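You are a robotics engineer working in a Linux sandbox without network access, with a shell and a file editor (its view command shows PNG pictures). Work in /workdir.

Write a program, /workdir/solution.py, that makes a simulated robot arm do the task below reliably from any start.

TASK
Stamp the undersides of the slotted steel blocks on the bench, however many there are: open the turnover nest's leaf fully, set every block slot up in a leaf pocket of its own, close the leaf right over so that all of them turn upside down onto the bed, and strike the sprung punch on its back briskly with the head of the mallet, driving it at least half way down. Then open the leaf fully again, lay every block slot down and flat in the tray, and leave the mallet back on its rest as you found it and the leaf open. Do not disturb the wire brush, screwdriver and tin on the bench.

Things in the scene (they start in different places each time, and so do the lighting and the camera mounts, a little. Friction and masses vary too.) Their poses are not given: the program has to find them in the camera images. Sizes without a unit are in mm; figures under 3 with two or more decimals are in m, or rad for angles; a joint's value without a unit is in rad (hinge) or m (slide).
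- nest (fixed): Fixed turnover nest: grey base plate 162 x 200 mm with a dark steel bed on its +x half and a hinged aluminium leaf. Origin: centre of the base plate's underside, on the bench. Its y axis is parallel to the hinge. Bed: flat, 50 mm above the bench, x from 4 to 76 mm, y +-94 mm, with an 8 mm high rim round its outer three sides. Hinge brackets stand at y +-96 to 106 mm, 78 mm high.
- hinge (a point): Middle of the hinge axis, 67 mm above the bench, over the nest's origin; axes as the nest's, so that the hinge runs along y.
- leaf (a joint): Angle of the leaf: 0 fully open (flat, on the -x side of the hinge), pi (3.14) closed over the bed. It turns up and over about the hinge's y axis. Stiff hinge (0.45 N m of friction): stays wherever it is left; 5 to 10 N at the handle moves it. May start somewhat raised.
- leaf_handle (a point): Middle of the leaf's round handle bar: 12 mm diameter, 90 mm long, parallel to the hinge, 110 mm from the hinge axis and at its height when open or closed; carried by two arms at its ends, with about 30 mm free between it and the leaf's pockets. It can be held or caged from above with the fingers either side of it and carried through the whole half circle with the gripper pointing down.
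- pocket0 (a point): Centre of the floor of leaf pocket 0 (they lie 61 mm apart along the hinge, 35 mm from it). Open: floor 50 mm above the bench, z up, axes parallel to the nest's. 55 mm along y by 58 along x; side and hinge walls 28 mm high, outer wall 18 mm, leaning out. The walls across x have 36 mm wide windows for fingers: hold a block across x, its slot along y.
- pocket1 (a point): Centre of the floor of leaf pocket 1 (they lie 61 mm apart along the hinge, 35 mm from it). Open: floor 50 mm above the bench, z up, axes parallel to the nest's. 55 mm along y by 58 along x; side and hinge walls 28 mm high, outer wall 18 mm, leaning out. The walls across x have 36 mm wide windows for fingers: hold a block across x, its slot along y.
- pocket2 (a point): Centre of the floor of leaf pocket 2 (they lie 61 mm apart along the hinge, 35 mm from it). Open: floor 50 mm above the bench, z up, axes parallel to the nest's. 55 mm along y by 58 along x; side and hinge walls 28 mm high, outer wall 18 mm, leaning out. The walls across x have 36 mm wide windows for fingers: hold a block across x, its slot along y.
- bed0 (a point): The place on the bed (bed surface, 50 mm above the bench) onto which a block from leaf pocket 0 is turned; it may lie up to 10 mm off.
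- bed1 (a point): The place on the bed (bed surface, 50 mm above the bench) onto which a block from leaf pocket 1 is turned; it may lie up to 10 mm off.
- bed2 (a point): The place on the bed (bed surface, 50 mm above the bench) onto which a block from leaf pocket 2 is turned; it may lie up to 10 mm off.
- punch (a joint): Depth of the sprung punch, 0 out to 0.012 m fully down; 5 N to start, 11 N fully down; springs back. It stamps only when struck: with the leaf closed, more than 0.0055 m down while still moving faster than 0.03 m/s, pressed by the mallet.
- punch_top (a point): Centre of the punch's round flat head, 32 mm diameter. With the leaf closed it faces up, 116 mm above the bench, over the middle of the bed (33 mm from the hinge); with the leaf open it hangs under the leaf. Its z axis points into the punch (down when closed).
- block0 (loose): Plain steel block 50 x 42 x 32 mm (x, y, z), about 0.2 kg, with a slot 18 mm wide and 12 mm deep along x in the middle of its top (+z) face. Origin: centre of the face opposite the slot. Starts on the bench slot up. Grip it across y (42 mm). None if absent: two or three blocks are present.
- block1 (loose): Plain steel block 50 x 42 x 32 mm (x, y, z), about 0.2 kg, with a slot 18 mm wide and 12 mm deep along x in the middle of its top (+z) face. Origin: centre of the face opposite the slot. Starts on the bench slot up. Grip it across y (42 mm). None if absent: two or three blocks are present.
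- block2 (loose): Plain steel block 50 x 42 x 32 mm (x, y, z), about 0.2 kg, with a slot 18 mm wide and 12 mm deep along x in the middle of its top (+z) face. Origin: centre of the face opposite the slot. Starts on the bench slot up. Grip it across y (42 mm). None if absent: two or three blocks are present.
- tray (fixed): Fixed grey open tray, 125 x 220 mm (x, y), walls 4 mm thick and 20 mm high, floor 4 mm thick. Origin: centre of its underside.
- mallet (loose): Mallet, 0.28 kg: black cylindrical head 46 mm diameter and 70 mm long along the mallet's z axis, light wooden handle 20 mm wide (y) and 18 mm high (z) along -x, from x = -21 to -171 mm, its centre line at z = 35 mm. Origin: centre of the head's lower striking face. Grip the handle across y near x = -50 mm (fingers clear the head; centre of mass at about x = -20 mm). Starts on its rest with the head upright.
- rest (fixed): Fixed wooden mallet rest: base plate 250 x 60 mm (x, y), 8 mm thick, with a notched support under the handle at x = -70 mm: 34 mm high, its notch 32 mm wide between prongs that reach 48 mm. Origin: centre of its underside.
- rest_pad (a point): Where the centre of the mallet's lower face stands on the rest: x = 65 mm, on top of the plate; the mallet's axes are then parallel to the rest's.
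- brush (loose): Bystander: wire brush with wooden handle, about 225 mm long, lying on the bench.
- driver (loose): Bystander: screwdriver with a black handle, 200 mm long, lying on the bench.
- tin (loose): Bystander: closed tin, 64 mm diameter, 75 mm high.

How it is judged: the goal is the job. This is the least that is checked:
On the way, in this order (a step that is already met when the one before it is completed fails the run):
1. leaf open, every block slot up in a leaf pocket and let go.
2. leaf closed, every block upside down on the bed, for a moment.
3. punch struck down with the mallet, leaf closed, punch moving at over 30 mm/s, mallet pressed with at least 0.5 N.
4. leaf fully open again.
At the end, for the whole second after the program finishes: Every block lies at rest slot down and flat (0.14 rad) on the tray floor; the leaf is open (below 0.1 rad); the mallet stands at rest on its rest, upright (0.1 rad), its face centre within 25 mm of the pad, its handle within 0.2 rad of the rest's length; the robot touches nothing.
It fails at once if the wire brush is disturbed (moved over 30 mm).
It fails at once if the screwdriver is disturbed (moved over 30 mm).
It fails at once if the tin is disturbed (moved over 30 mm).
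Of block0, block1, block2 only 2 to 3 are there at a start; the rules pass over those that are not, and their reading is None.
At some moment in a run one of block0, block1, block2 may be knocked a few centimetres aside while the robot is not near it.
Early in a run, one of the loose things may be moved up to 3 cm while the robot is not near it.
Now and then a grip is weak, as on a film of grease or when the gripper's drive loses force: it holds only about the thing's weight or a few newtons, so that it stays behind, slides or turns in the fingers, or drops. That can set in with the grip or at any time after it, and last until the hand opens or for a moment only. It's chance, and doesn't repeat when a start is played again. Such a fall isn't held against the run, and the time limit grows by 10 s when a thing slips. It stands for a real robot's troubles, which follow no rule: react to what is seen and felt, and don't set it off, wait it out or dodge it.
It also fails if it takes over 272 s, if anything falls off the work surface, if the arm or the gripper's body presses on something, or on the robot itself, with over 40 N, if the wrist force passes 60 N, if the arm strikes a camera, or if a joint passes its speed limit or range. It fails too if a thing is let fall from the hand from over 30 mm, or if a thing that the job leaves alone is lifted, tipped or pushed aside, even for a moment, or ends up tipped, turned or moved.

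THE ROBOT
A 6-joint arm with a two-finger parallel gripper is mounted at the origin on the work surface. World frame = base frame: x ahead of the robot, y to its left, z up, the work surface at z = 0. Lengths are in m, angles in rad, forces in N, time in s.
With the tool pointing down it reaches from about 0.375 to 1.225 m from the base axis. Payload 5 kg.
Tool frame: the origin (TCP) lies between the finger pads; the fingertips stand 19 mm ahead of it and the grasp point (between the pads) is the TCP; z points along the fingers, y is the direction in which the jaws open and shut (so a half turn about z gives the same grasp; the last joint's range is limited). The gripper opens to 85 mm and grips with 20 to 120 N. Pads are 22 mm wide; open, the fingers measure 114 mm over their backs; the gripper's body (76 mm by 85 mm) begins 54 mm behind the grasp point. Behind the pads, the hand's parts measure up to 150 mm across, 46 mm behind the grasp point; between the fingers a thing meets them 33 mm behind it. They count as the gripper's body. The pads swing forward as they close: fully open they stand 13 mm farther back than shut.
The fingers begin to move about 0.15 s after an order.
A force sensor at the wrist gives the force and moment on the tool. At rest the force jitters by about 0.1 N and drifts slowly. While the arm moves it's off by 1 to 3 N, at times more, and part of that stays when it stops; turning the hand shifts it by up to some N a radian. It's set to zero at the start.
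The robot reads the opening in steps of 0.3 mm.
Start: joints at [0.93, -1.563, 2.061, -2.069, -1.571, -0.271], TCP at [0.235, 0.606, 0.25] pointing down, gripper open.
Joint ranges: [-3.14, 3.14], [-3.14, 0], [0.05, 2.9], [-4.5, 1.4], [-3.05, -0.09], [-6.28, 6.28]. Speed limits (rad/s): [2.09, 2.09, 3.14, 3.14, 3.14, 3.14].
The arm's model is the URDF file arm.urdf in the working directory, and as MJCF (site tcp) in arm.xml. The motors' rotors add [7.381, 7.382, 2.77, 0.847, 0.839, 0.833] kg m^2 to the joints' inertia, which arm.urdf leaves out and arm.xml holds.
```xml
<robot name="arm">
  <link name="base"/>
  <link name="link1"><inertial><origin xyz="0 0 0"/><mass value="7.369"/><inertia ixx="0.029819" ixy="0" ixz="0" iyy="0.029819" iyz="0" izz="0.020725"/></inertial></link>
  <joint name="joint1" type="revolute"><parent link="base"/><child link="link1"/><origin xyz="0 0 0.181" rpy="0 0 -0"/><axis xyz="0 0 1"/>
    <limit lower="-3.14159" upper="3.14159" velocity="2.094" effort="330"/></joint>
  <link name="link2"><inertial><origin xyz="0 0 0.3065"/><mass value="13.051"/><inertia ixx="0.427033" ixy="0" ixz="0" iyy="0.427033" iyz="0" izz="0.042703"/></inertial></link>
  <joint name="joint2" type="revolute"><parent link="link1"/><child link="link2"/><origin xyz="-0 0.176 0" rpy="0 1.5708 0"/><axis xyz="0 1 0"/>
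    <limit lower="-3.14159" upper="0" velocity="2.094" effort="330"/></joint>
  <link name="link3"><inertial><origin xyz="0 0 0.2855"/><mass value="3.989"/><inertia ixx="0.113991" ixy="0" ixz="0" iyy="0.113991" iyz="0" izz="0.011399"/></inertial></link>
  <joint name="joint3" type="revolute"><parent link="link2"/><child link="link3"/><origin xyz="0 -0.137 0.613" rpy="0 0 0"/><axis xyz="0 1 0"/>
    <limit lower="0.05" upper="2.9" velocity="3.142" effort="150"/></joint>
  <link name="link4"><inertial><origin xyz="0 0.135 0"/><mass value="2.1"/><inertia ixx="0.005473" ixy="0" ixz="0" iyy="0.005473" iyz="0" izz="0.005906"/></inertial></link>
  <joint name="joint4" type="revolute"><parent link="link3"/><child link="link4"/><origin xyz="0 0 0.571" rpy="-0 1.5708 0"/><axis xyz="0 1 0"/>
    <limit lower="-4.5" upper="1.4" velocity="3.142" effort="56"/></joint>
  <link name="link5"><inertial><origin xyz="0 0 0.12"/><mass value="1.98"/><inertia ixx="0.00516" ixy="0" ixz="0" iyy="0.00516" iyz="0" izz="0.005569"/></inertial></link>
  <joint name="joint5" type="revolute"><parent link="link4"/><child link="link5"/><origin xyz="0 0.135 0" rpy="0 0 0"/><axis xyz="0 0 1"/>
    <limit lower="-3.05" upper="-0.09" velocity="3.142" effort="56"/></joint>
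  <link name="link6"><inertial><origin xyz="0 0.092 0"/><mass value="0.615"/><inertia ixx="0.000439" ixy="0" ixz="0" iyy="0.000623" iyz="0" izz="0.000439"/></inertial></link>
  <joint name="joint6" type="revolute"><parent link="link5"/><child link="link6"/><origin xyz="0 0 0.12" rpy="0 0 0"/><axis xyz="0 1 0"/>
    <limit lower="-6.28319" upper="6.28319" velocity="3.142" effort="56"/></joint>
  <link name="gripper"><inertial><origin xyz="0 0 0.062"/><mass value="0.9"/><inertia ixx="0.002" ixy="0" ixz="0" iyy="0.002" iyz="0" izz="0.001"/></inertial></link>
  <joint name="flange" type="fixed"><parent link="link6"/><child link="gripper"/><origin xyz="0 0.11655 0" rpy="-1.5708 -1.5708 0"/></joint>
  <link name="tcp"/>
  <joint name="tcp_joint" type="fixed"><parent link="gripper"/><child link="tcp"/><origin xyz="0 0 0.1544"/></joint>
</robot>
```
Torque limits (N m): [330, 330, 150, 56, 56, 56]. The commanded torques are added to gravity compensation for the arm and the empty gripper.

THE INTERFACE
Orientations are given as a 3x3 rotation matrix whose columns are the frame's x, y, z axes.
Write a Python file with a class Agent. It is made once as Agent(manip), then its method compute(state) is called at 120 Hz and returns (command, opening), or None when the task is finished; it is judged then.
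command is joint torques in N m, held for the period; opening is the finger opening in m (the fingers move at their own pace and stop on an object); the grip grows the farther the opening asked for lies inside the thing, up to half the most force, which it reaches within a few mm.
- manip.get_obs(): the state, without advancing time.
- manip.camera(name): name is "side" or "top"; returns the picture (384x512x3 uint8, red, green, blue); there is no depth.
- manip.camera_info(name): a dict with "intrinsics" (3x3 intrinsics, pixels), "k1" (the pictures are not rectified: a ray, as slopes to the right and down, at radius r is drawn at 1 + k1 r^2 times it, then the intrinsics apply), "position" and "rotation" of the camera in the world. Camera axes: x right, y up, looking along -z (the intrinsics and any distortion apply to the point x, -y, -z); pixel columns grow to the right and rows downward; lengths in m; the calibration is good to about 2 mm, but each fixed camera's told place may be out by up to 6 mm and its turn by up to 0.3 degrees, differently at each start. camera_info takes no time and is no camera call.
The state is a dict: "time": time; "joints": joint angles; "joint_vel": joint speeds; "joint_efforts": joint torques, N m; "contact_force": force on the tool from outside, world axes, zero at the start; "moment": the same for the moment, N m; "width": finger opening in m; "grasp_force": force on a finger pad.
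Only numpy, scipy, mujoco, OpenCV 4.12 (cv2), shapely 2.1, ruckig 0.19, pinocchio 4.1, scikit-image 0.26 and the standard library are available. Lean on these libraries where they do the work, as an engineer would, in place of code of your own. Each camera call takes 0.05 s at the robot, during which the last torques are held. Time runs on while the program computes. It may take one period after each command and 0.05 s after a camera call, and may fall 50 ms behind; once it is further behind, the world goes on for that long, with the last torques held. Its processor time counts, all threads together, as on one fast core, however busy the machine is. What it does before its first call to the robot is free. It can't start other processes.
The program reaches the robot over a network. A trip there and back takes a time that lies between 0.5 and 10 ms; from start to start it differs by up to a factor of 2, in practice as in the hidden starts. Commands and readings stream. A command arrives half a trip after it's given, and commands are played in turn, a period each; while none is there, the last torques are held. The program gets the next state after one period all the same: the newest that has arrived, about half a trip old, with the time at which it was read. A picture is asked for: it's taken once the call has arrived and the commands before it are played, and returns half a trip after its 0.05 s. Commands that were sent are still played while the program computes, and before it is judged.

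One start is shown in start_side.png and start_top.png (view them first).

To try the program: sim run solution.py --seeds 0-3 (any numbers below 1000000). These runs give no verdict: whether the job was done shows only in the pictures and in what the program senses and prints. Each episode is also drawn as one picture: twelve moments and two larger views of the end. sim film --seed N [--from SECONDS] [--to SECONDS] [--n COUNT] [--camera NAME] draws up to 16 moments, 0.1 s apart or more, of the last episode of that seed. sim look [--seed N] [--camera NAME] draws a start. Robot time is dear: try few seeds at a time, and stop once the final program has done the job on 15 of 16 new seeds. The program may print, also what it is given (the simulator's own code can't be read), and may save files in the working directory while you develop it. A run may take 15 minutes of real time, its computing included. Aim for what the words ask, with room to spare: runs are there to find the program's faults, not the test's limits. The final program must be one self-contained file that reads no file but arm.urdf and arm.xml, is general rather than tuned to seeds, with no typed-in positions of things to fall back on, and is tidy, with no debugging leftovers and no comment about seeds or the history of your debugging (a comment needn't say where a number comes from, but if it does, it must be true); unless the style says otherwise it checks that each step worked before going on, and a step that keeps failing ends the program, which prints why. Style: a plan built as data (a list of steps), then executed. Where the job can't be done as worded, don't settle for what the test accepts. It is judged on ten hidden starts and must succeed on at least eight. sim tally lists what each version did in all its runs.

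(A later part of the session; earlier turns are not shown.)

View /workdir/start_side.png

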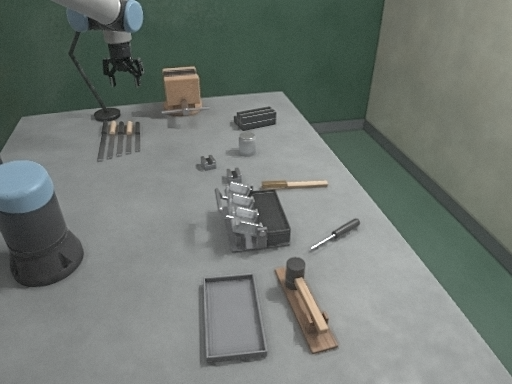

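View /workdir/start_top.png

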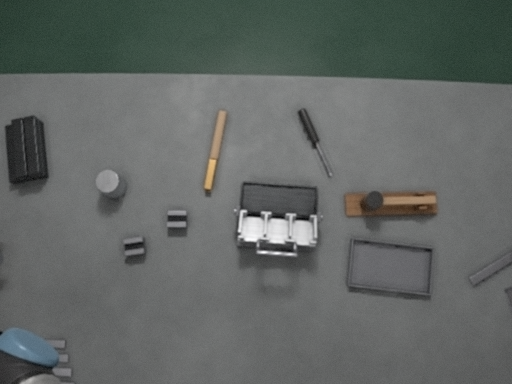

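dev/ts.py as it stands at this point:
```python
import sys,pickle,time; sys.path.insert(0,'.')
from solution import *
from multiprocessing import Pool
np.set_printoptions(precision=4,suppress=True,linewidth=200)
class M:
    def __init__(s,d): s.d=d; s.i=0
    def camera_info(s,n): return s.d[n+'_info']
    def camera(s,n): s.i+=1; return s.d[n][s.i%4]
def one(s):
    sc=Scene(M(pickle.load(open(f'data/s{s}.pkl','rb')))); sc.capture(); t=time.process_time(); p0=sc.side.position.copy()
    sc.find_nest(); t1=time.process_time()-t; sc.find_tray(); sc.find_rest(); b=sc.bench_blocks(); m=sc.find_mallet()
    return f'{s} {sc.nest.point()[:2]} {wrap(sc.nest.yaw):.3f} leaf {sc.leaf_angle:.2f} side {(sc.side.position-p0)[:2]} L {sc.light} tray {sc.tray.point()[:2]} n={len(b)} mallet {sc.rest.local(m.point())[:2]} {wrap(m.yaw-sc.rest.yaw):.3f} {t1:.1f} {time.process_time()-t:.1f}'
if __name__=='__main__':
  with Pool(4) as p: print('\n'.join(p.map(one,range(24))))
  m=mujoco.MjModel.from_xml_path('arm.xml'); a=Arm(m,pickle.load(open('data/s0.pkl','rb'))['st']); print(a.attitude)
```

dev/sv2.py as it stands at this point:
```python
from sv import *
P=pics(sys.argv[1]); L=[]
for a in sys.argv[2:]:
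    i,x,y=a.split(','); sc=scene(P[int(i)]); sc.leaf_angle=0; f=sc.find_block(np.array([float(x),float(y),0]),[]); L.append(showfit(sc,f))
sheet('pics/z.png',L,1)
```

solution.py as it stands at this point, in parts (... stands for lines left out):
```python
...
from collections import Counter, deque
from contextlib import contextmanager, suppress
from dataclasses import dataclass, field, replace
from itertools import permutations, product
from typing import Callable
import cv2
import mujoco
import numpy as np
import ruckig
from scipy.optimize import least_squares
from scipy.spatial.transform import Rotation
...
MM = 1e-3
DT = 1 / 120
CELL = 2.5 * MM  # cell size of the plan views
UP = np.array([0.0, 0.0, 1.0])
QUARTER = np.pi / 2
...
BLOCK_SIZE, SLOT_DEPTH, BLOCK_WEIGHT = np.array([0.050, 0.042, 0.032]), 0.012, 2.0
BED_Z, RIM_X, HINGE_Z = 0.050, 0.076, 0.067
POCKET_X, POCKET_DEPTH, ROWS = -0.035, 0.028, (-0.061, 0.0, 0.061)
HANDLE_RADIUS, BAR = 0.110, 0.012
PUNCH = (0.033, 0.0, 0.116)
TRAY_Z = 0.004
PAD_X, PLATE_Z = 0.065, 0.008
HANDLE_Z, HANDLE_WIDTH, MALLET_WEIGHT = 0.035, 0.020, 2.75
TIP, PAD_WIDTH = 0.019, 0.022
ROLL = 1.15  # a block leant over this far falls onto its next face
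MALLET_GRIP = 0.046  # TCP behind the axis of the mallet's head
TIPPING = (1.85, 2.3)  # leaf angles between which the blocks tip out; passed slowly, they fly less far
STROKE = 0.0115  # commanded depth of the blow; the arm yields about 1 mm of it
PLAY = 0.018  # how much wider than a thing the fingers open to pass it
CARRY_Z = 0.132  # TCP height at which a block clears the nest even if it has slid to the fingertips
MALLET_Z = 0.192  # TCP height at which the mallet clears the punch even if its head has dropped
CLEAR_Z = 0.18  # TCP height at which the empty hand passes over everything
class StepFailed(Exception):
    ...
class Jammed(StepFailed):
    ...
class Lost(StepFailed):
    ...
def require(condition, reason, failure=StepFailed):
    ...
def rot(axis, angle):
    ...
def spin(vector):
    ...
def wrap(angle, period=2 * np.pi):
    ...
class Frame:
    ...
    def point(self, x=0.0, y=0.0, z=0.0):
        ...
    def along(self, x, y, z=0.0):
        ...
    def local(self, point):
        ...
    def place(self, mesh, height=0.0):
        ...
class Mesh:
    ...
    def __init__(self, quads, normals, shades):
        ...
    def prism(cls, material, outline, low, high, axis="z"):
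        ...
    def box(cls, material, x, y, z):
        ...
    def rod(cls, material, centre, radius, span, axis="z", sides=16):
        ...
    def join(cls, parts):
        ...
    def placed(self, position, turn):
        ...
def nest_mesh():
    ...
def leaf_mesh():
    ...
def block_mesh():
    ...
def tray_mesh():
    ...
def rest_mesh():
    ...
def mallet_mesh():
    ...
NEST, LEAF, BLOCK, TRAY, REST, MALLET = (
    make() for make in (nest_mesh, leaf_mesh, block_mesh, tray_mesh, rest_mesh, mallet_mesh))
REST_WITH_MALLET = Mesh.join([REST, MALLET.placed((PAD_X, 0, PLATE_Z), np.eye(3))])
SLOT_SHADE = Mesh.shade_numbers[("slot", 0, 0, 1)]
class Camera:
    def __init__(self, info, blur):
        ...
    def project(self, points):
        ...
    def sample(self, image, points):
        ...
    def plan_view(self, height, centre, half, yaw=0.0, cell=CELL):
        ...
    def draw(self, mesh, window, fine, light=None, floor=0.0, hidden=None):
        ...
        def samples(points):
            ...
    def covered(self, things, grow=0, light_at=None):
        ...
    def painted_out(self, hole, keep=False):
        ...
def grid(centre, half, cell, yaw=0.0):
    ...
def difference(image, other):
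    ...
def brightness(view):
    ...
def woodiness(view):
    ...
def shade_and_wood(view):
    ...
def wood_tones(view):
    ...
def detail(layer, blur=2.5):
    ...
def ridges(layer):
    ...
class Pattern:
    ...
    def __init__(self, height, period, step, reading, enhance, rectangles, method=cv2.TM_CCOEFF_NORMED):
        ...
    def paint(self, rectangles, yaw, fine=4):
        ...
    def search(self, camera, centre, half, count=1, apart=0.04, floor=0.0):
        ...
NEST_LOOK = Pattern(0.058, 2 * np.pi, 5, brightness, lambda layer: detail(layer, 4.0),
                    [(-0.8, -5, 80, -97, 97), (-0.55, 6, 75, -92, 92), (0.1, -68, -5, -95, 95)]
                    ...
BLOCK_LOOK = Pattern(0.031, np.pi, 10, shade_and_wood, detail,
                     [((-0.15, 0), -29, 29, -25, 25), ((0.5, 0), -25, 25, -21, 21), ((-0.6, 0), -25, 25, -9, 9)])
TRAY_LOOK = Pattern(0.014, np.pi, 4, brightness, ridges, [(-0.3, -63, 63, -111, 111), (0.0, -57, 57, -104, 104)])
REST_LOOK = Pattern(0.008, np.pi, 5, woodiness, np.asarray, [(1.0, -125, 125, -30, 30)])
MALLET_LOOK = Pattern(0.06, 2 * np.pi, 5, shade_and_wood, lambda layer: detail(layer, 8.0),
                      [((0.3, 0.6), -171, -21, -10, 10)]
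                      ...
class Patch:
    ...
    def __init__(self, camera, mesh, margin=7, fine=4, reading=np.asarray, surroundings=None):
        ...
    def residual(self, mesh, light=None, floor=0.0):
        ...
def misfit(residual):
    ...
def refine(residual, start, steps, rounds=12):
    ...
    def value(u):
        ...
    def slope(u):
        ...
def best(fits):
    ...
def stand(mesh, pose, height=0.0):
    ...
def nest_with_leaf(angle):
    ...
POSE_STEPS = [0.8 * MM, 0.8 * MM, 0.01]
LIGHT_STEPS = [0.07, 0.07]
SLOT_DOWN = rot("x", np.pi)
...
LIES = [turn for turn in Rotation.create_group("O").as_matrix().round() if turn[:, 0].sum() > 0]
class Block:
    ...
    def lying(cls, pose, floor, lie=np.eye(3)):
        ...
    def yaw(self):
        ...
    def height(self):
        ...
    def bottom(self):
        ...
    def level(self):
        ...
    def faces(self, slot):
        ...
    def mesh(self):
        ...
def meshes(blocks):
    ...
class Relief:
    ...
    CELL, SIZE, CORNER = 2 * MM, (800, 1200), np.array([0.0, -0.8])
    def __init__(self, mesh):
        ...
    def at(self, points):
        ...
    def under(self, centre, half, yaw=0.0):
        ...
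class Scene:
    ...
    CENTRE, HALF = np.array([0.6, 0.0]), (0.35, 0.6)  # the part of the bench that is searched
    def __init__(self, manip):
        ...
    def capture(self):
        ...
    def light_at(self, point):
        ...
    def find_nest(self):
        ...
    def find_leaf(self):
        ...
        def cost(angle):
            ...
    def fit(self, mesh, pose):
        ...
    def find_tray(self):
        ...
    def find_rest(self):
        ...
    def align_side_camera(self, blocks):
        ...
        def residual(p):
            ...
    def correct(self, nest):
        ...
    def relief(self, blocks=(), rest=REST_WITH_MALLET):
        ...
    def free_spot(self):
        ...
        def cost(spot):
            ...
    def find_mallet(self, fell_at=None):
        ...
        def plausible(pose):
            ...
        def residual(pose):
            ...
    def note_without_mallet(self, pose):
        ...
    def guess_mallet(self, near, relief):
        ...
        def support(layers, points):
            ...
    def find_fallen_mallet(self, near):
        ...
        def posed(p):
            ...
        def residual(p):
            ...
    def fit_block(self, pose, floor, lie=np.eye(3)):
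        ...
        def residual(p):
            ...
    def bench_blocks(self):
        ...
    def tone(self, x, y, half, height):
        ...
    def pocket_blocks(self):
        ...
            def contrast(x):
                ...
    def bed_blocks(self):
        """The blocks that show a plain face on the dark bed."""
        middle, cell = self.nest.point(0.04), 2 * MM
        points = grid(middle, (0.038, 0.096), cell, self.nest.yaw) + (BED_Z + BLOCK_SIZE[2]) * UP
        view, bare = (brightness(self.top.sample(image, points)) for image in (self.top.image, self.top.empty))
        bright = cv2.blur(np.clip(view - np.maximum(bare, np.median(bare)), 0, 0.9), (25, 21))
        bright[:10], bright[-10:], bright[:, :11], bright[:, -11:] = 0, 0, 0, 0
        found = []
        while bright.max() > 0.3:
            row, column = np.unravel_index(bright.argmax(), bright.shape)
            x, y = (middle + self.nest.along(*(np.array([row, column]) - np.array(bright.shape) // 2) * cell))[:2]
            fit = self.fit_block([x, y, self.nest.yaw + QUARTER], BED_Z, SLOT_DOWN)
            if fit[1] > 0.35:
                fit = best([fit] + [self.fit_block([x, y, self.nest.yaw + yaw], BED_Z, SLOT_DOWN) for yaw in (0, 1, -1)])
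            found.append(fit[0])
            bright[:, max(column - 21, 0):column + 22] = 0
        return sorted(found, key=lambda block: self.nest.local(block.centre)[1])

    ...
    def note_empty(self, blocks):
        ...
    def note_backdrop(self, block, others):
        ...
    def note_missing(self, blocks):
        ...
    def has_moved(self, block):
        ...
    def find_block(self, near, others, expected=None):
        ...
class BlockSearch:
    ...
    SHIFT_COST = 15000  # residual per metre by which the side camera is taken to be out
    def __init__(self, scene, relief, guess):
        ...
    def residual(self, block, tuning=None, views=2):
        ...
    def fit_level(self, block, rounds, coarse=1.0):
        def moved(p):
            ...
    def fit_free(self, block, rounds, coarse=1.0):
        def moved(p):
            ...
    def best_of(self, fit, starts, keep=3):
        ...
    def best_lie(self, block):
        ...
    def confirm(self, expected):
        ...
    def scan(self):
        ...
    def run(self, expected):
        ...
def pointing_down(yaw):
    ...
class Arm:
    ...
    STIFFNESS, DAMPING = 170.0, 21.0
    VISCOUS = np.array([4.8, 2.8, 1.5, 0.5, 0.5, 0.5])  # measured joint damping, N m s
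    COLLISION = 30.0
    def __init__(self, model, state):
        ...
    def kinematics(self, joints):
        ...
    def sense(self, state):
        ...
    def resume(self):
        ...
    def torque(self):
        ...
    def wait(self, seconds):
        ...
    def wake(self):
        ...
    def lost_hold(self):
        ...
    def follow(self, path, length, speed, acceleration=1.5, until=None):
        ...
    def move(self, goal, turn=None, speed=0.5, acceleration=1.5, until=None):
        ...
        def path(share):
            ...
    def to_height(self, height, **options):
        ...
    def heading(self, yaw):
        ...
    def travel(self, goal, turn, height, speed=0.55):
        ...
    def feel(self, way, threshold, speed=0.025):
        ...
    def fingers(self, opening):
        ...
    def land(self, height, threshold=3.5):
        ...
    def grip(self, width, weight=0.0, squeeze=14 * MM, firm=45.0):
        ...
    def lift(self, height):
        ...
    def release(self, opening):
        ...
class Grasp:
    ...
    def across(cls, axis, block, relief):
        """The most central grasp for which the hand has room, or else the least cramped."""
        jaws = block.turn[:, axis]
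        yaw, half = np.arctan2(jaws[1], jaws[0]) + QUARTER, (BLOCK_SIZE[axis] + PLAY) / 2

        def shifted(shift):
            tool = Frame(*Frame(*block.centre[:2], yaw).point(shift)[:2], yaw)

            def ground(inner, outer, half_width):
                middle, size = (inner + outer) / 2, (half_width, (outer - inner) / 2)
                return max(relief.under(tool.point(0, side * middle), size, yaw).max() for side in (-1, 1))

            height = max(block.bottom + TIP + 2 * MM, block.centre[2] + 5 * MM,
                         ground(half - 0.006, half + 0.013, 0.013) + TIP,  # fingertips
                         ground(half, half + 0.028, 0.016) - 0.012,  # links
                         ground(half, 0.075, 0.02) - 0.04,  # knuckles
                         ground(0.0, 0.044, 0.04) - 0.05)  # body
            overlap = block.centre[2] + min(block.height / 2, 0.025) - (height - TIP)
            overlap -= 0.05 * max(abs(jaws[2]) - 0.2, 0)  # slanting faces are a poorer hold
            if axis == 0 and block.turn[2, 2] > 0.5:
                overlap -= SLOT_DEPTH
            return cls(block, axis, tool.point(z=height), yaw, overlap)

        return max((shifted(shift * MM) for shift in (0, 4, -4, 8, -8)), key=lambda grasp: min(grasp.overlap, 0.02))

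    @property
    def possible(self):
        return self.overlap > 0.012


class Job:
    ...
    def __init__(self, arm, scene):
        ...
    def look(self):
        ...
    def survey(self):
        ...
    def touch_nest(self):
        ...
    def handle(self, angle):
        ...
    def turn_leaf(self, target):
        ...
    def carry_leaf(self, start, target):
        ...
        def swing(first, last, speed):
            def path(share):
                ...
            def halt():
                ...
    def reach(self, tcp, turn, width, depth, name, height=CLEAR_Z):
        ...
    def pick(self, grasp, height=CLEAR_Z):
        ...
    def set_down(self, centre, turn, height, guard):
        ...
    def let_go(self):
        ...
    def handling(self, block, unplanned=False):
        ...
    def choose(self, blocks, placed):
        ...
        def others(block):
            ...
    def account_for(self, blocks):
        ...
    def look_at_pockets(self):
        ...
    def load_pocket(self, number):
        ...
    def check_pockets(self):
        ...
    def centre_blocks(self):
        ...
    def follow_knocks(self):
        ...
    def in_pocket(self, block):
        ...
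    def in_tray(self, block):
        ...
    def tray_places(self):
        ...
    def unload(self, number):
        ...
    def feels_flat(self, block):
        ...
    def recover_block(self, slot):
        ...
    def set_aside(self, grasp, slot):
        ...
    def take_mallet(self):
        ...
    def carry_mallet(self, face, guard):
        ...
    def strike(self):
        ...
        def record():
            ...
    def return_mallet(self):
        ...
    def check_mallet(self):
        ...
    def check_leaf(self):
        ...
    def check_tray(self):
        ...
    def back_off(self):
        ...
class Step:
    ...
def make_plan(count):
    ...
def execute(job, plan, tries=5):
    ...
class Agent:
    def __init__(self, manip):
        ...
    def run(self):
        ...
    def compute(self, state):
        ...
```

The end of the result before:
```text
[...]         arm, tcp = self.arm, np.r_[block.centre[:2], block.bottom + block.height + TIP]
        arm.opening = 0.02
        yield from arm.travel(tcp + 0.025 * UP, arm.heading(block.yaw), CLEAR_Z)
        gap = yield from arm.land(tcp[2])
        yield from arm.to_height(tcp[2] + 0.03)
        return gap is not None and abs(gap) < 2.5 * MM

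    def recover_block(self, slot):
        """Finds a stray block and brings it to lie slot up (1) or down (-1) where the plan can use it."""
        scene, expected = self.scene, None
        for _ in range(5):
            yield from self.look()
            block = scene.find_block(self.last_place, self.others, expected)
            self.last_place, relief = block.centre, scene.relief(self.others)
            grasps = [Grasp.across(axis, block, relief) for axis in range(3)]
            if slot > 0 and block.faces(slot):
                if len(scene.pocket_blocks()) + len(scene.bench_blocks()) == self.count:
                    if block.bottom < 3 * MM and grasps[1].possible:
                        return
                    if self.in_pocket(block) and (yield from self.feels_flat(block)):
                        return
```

```bash
cd /workdir && sed -n 744p solution.py; python - <<'E'
p='dev/b_fit.py'; s=open(p).read()
a='''            fit = best([fit] + [self.fit_block([x, y, self.nest.yaw + yaw], BED_Z, SLOT_DOWN) for yaw in (0, 1, -1)])
'''
assert a in s
s=s.replace(a,'''            fit = best([fit, *(self.fit_block([x, y, self.nest.yaw + a], BED_Z, SLOT_DOWN) for a in (0, 1, -1))])
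''')
open(p,'w').write(s)
E
cat dev/a_head.py dev/b_fit.py dev/c_arm.py dev/d_job.py > solution.py; awk 'length>120{print FNR": "$0}' solution.py; cat dev/ts.py | head -8
cat > dev/t10.py <<'E'
import sys,pickle; sys.path.insert(0,'.')
from solution import *
from multiprocessing import Pool
exec(open('dev/ts.py').read().split('def one')[0].split('\n',1)[1])
def one(s):
    sc=Scene(M(pickle.load(open(f'data/s{s}.pkl','rb')))); sc.capture(); sc.find_nest(); sc.find_tray(); sc.find_rest(); B=sc.bench_blocks()
    g=[round(Grasp.across(1,b,sc.relief([o for o in B if o is not b])).overlap*1e3) for b in B]
    f,R=sc.find_mallet(); sc.leaf_angle=0
    bed=[round(Grasp.across(1,Block.lying([*sc.nest.point(x,y)[:2],sc.nest.yaw+QUARTER+a],BED_Z,SLOT_DOWN),sc.relief()).overlap*1e3) for x,y,a in ((.036,.061,0),(.03,.0665,-.17),(.027,0,0),(.05,-.064,.15),(.033,.004,.1))]
    return s,g,sc.rest.local(f).round(4),bed
with Pool(4) as p:
    for r in p.map(one,range(24)): print(*r)
E
OMP_NUM_THREADS=1 python dev/t10.py
python - <<'E'
import ast,re
src=open('/workdir/solution.py').read(); t=ast.parse(src)
names=set()
for n in ast.walk(t):
    if isinstance(n,(ast.FunctionDef,ast.ClassDef)): names.add(n.name)
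    elif isinstance(n,ast.Name) and isinstance(n.ctx,ast.Store): names.add(n.id)
    elif isinstance(n,ast.alias): names.add(n.name)
    elif isinstance(n,ast.Attribute) and isinstance(n.ctx,ast.Store): names.add(n.attr)
print([n for n in names if len(re.findall(r'\b'+n+r'\b',src))<2])
E
```

```text
                fit = best([fit] + [self.fit_block([x, y, self.nest.yaw + yaw], BED_Z, SLOT_DOWN) for yaw in (0, 1, -1)])
import sys,pickle,time; sys.path.insert(0,'.')
from solution import *
from multiprocessing import Pool
np.set_printoptions(precision=4,suppress=True,linewidth=200)
class M:
    def __init__(s,d): s.d=d; s.i=0
    def camera_info(s,n): return s.d[n+'_info']
    def camera(s,n): s.i+=1; return s.d[n][s.i%4]
0 [30, 30] [ 0.0652 -0.0002  0.008 ] [24, 30, 30, 24, 24]
1 [30, 30, 30] [0.0662 0.0018 0.008 ] [24, 30, 30, 24, 24]
2 [30, 30] [0.0654 0.0003 0.008 ] [24, 30, 30, 24, 24]
3 [30, 30, 30] [ 0.0664 -0.0008  0.008 ] [24, 30, 30, 24, 24]
4 [30, 30] [0.0653 0.0002 0.008 ] [24, 4, 30, 24, 24]
5 [30, 30, 30] [ 0.0662 -0.0002  0.008 ] [24, 30, 30, 24, 24]
6 [30, 30, 30] [ 0.0657 -0.0015  0.008 ] [24, 30, 30, 24, 24]
7 [30, 30, 30] [ 0.0653 -0.0015  0.008 ] [24, 4, 30, 24, 24]
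8 [30, 30] [ 0.0653 -0.0018  0.008 ] [24, 30, 30, 24, 24]
9 [30, 30, 30] [0.0657 0.0004 0.008 ] [24, 24, 30, 24, 24]
10 [30, 30] [0.0663 0.0012 0.008 ] [24, 30, 30, 24, 24]
11 [30, 30, 30] [0.0659 0.0016 0.008 ] [24, 30, 30, 24, 24]
12 [30, 30, 30] [0.0654 0.0009 0.008 ] [24, 30, 30, 24, 24]
13 [30, 30, 30] [0.0654 0.0006 0.008 ] [24, 4, 30, 24, 24]
14 [30, 30, 30] [ 0.0651 -0.0003  0.008 ] [24, 30, 30, 24, 24]
15 [30, 30, 30] [0.0654 0.0003 0.008 ] [24, 30, 30, 24, 24]
16 [30, 30, 30] [ 0.0659 -0.0001  0.008 ] [24, 30, 30, 24, 24]
17 [30, 30, 30] [ 0.0654 -0.001   0.008 ] [24, 30, 30, 24, 24]
18 [30, 30] [0.0648 0.0007 0.008 ] [24, 30, 30, 24, 24]
19 [30, 30, 30] [ 0.065 -0.     0.008] [24, 30, 30, 24, 24]
20 [30, 30] [ 0.0664 -0.0007  0.008 ] [24, 30, 30, 24, 24]
21 [30, 30] [ 0.0661 -0.0005  0.008 ] [24, 30, 30, 24, 24]
22 [30, 30, 30] [0.065  0.0001 0.008 ] [24, 30, 30, 24, 24]
23 [30, 30] [0.065  0.0006 0.008 ] [24, 30, 30, 24, 24]
['compute', 'control_interface', 'target_position', 'numpy', 'max_velocity', 'Agent']
```

```bash
cd /workdir && python - <<'E'
p='dev/d_job.py'; s=open(p).read()
a='''        return max((shifted(shift * MM) for shift in (0, 4, -4, 8, -8)), key=lambda grasp: min(grasp.overlap, 0.02))
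'''
assert a in s
s=s.replace(a,'''        shifts = MM * np.array([0, 2, -2, 4, -4, 6, -6, 8, -8])
        return max(map(shifted, shifts), key=lambda grasp: min(grasp.overlap, 0.02))
''')
open(p,'w').write(s)
E
cat dev/a_head.py dev/b_fit.py dev/c_arm.py dev/d_job.py > solution.py; sim run solution.py --seeds 100-103 | tee data/f100.txt
```

```text
seed 100: ran (165.92 s, 7.36 s of it while the program computed)
  peaks (forces smoothed over 0.04 s; joint_speed as a share of its limit): {'wrist_N': 21.89, 'joint_speed': 0.68}
  printed:
      0.0 s  survey the bench: done
     15.1 s  touch the nest: done
     24.3 s  open the leaf: done
     36.4 s  load block 1: done
     50.6 s  load block 2: done
     53.1 s  check the pockets: done
     67.2 s  close the leaf: the leaf's handle stops 12 mm short
     78.3 s  open the leaf: done
     91.2 s  centre the blocks on the bed: done
    103.3 s  close the leaf: done
    113.0 s  take the mallet: done
             struck 10.1 mm deep, 0.11 m/s at half way, 9.1 N
    116.6 s  strike the punch: done
    120.8 s  put the mallet back: done
    132.4 s  open the leaf: done
    147.3 s  unload block 1: done
    161.6 s  unload block 2: done
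    163.2 s  check the mallet: done
    163.7 s  check the leaf: done
    164.4 s  check the tray: done
    Finished: 2 blocks stamped and laid in the tray.
seed 101: ran (159.12 s, 7.55 s of it while the program computed)
  peaks (forces smoothed over 0.04 s; joint_speed as a share of its limit): {'wrist_N': 22.36, 'joint_speed': 0.68}
  printed:
      0.0 s  survey the bench: done
     15.2 s  touch the nest: done
     20.2 s  open the leaf: done
     32.5 s  load block 1: done
     44.8 s  load block 2: done
     47.2 s  check the pockets: done
     60.9 s  close the leaf: the leaf's handle stops 25 mm short
     71.9 s  open the leaf: done
     84.9 s  centre the blocks on the bed: done
     97.0 s  close the leaf: done
    106.8 s  take the mallet: done
             struck 10.1 mm deep, 0.12 m/s at half way, 9.1 N
    110.4 s  strike the punch: done
    114.7 s  put the mallet back: done
    126.3 s  open the leaf: done
    141.2 s  unload block 1: done
    154.9 s  unload block 2: done
    156.5 s  check the mallet: done
    156.9 s  check the leaf: done
    157.6 s  check the tray: done
    Finished: 2 blocks stamped and laid in the tray.
seed 102: ran (194.19 s, 9.12 s of it while the program computed)
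  peaks (forces smoothed over 0.04 s; joint_speed as a share of its limit): {'wrist_N': 22.25, 'joint_speed': 0.68}
  printed:
      0.0 s  survey the bench: done
     14.7 s  touch the nest: done
     23.6 s  open the leaf: done
     35.8 s  load block 1: done
     48.2 s  load block 2: done
     60.6 s  load block 3: done
     63.1 s  check the pockets: done
     76.9 s  close the leaf: the leaf's handle stops 20 mm short
     88.0 s  open the leaf: done
    104.8 s  centre the blocks on the bed: done
    116.9 s  close the leaf: done
    126.5 s  take the mallet: done
             struck 10.2 mm deep, 0.12 m/s at half way, 9.2 N
    130.2 s  strike the punch: done
    134.6 s  put the mallet back: done
    146.3 s  open the leaf: done
    161.2 s  unload block 1: done
    175.4 s  unload block 2: done
    190.0 s  unload block 3: done
    191.6 s  check the mallet: done
    192.0 s  check the leaf: done
    192.7 s  check the tray: done
    Finished: 3 blocks stamped and laid in the tray.
seed 103: ran (166.66 s, 8.57 s of it while the program computed)
  peaks (forces smoothed over 0.04 s; joint_speed as a share of its limit): {'wrist_N': 19.66, 'joint_speed': 0.68}
  printed:
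      0.0 s  survey the bench: done
     16.0 s  touch the nest: done
     25.0 s  open the leaf: done
     37.3 s  load block 1: done
     49.5 s  load block 2: done
     51.9 s  check the pockets: done
     65.5 s  close the leaf: the leaf's handle stops 25 mm short
     76.5 s  open the leaf: done
     89.3 s  centre the blocks on the bed: done
    101.5 s  close the leaf: done
    111.1 s  take the mallet: done
             struck 10.1 mm deep, 0.12 m/s at half way, 9.1 N
    114.8 s  strike the punch: done
    119.2 s  put the mallet back: done
    130.9 s  open the leaf: done
    146.4 s  unload block 1: done
    162.3 s  unload block 2: done
    163.8 s  check the mallet: done
    164.4 s  check the leaf: done
    165.2 s  check the tray: done
    Finished: 2 blocks stamped and laid in the tray.
seed 100 drawn, picture: /workdir/pics/film_51_100.png
seed 101 drawn, picture: /workdir/pics/film_51_101.png
seed 102 drawn, picture: /workdir/pics/film_51_102.png
seed 103 drawn, picture: /workdir/pics/film_51_103.png
4 run
```

```bash
cd /workdir && cat > dev/ends.py <<'E'
import cv2,sys,numpy as np
L=[cv2.imread(f)[675:] for f in sys.argv[1:]]
L=[np.hstack([a[80:370,:600],a[160:450,720:1100]]) for a in L]
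for a,f in zip(L,sys.argv[1:]): cv2.putText(a,f[-7:-4],(5,280),0,.8,(0,255,255),2)
L+=[0*L[0]]*(len(L)%2)
cv2.imwrite('pics/z.png',np.vstack([np.hstack(L[i:i+2]) for i in range(0,len(L),2)]))
E
python dev/ends.py pics/film_51_10?.png
```

View /workdir/pics/z.png

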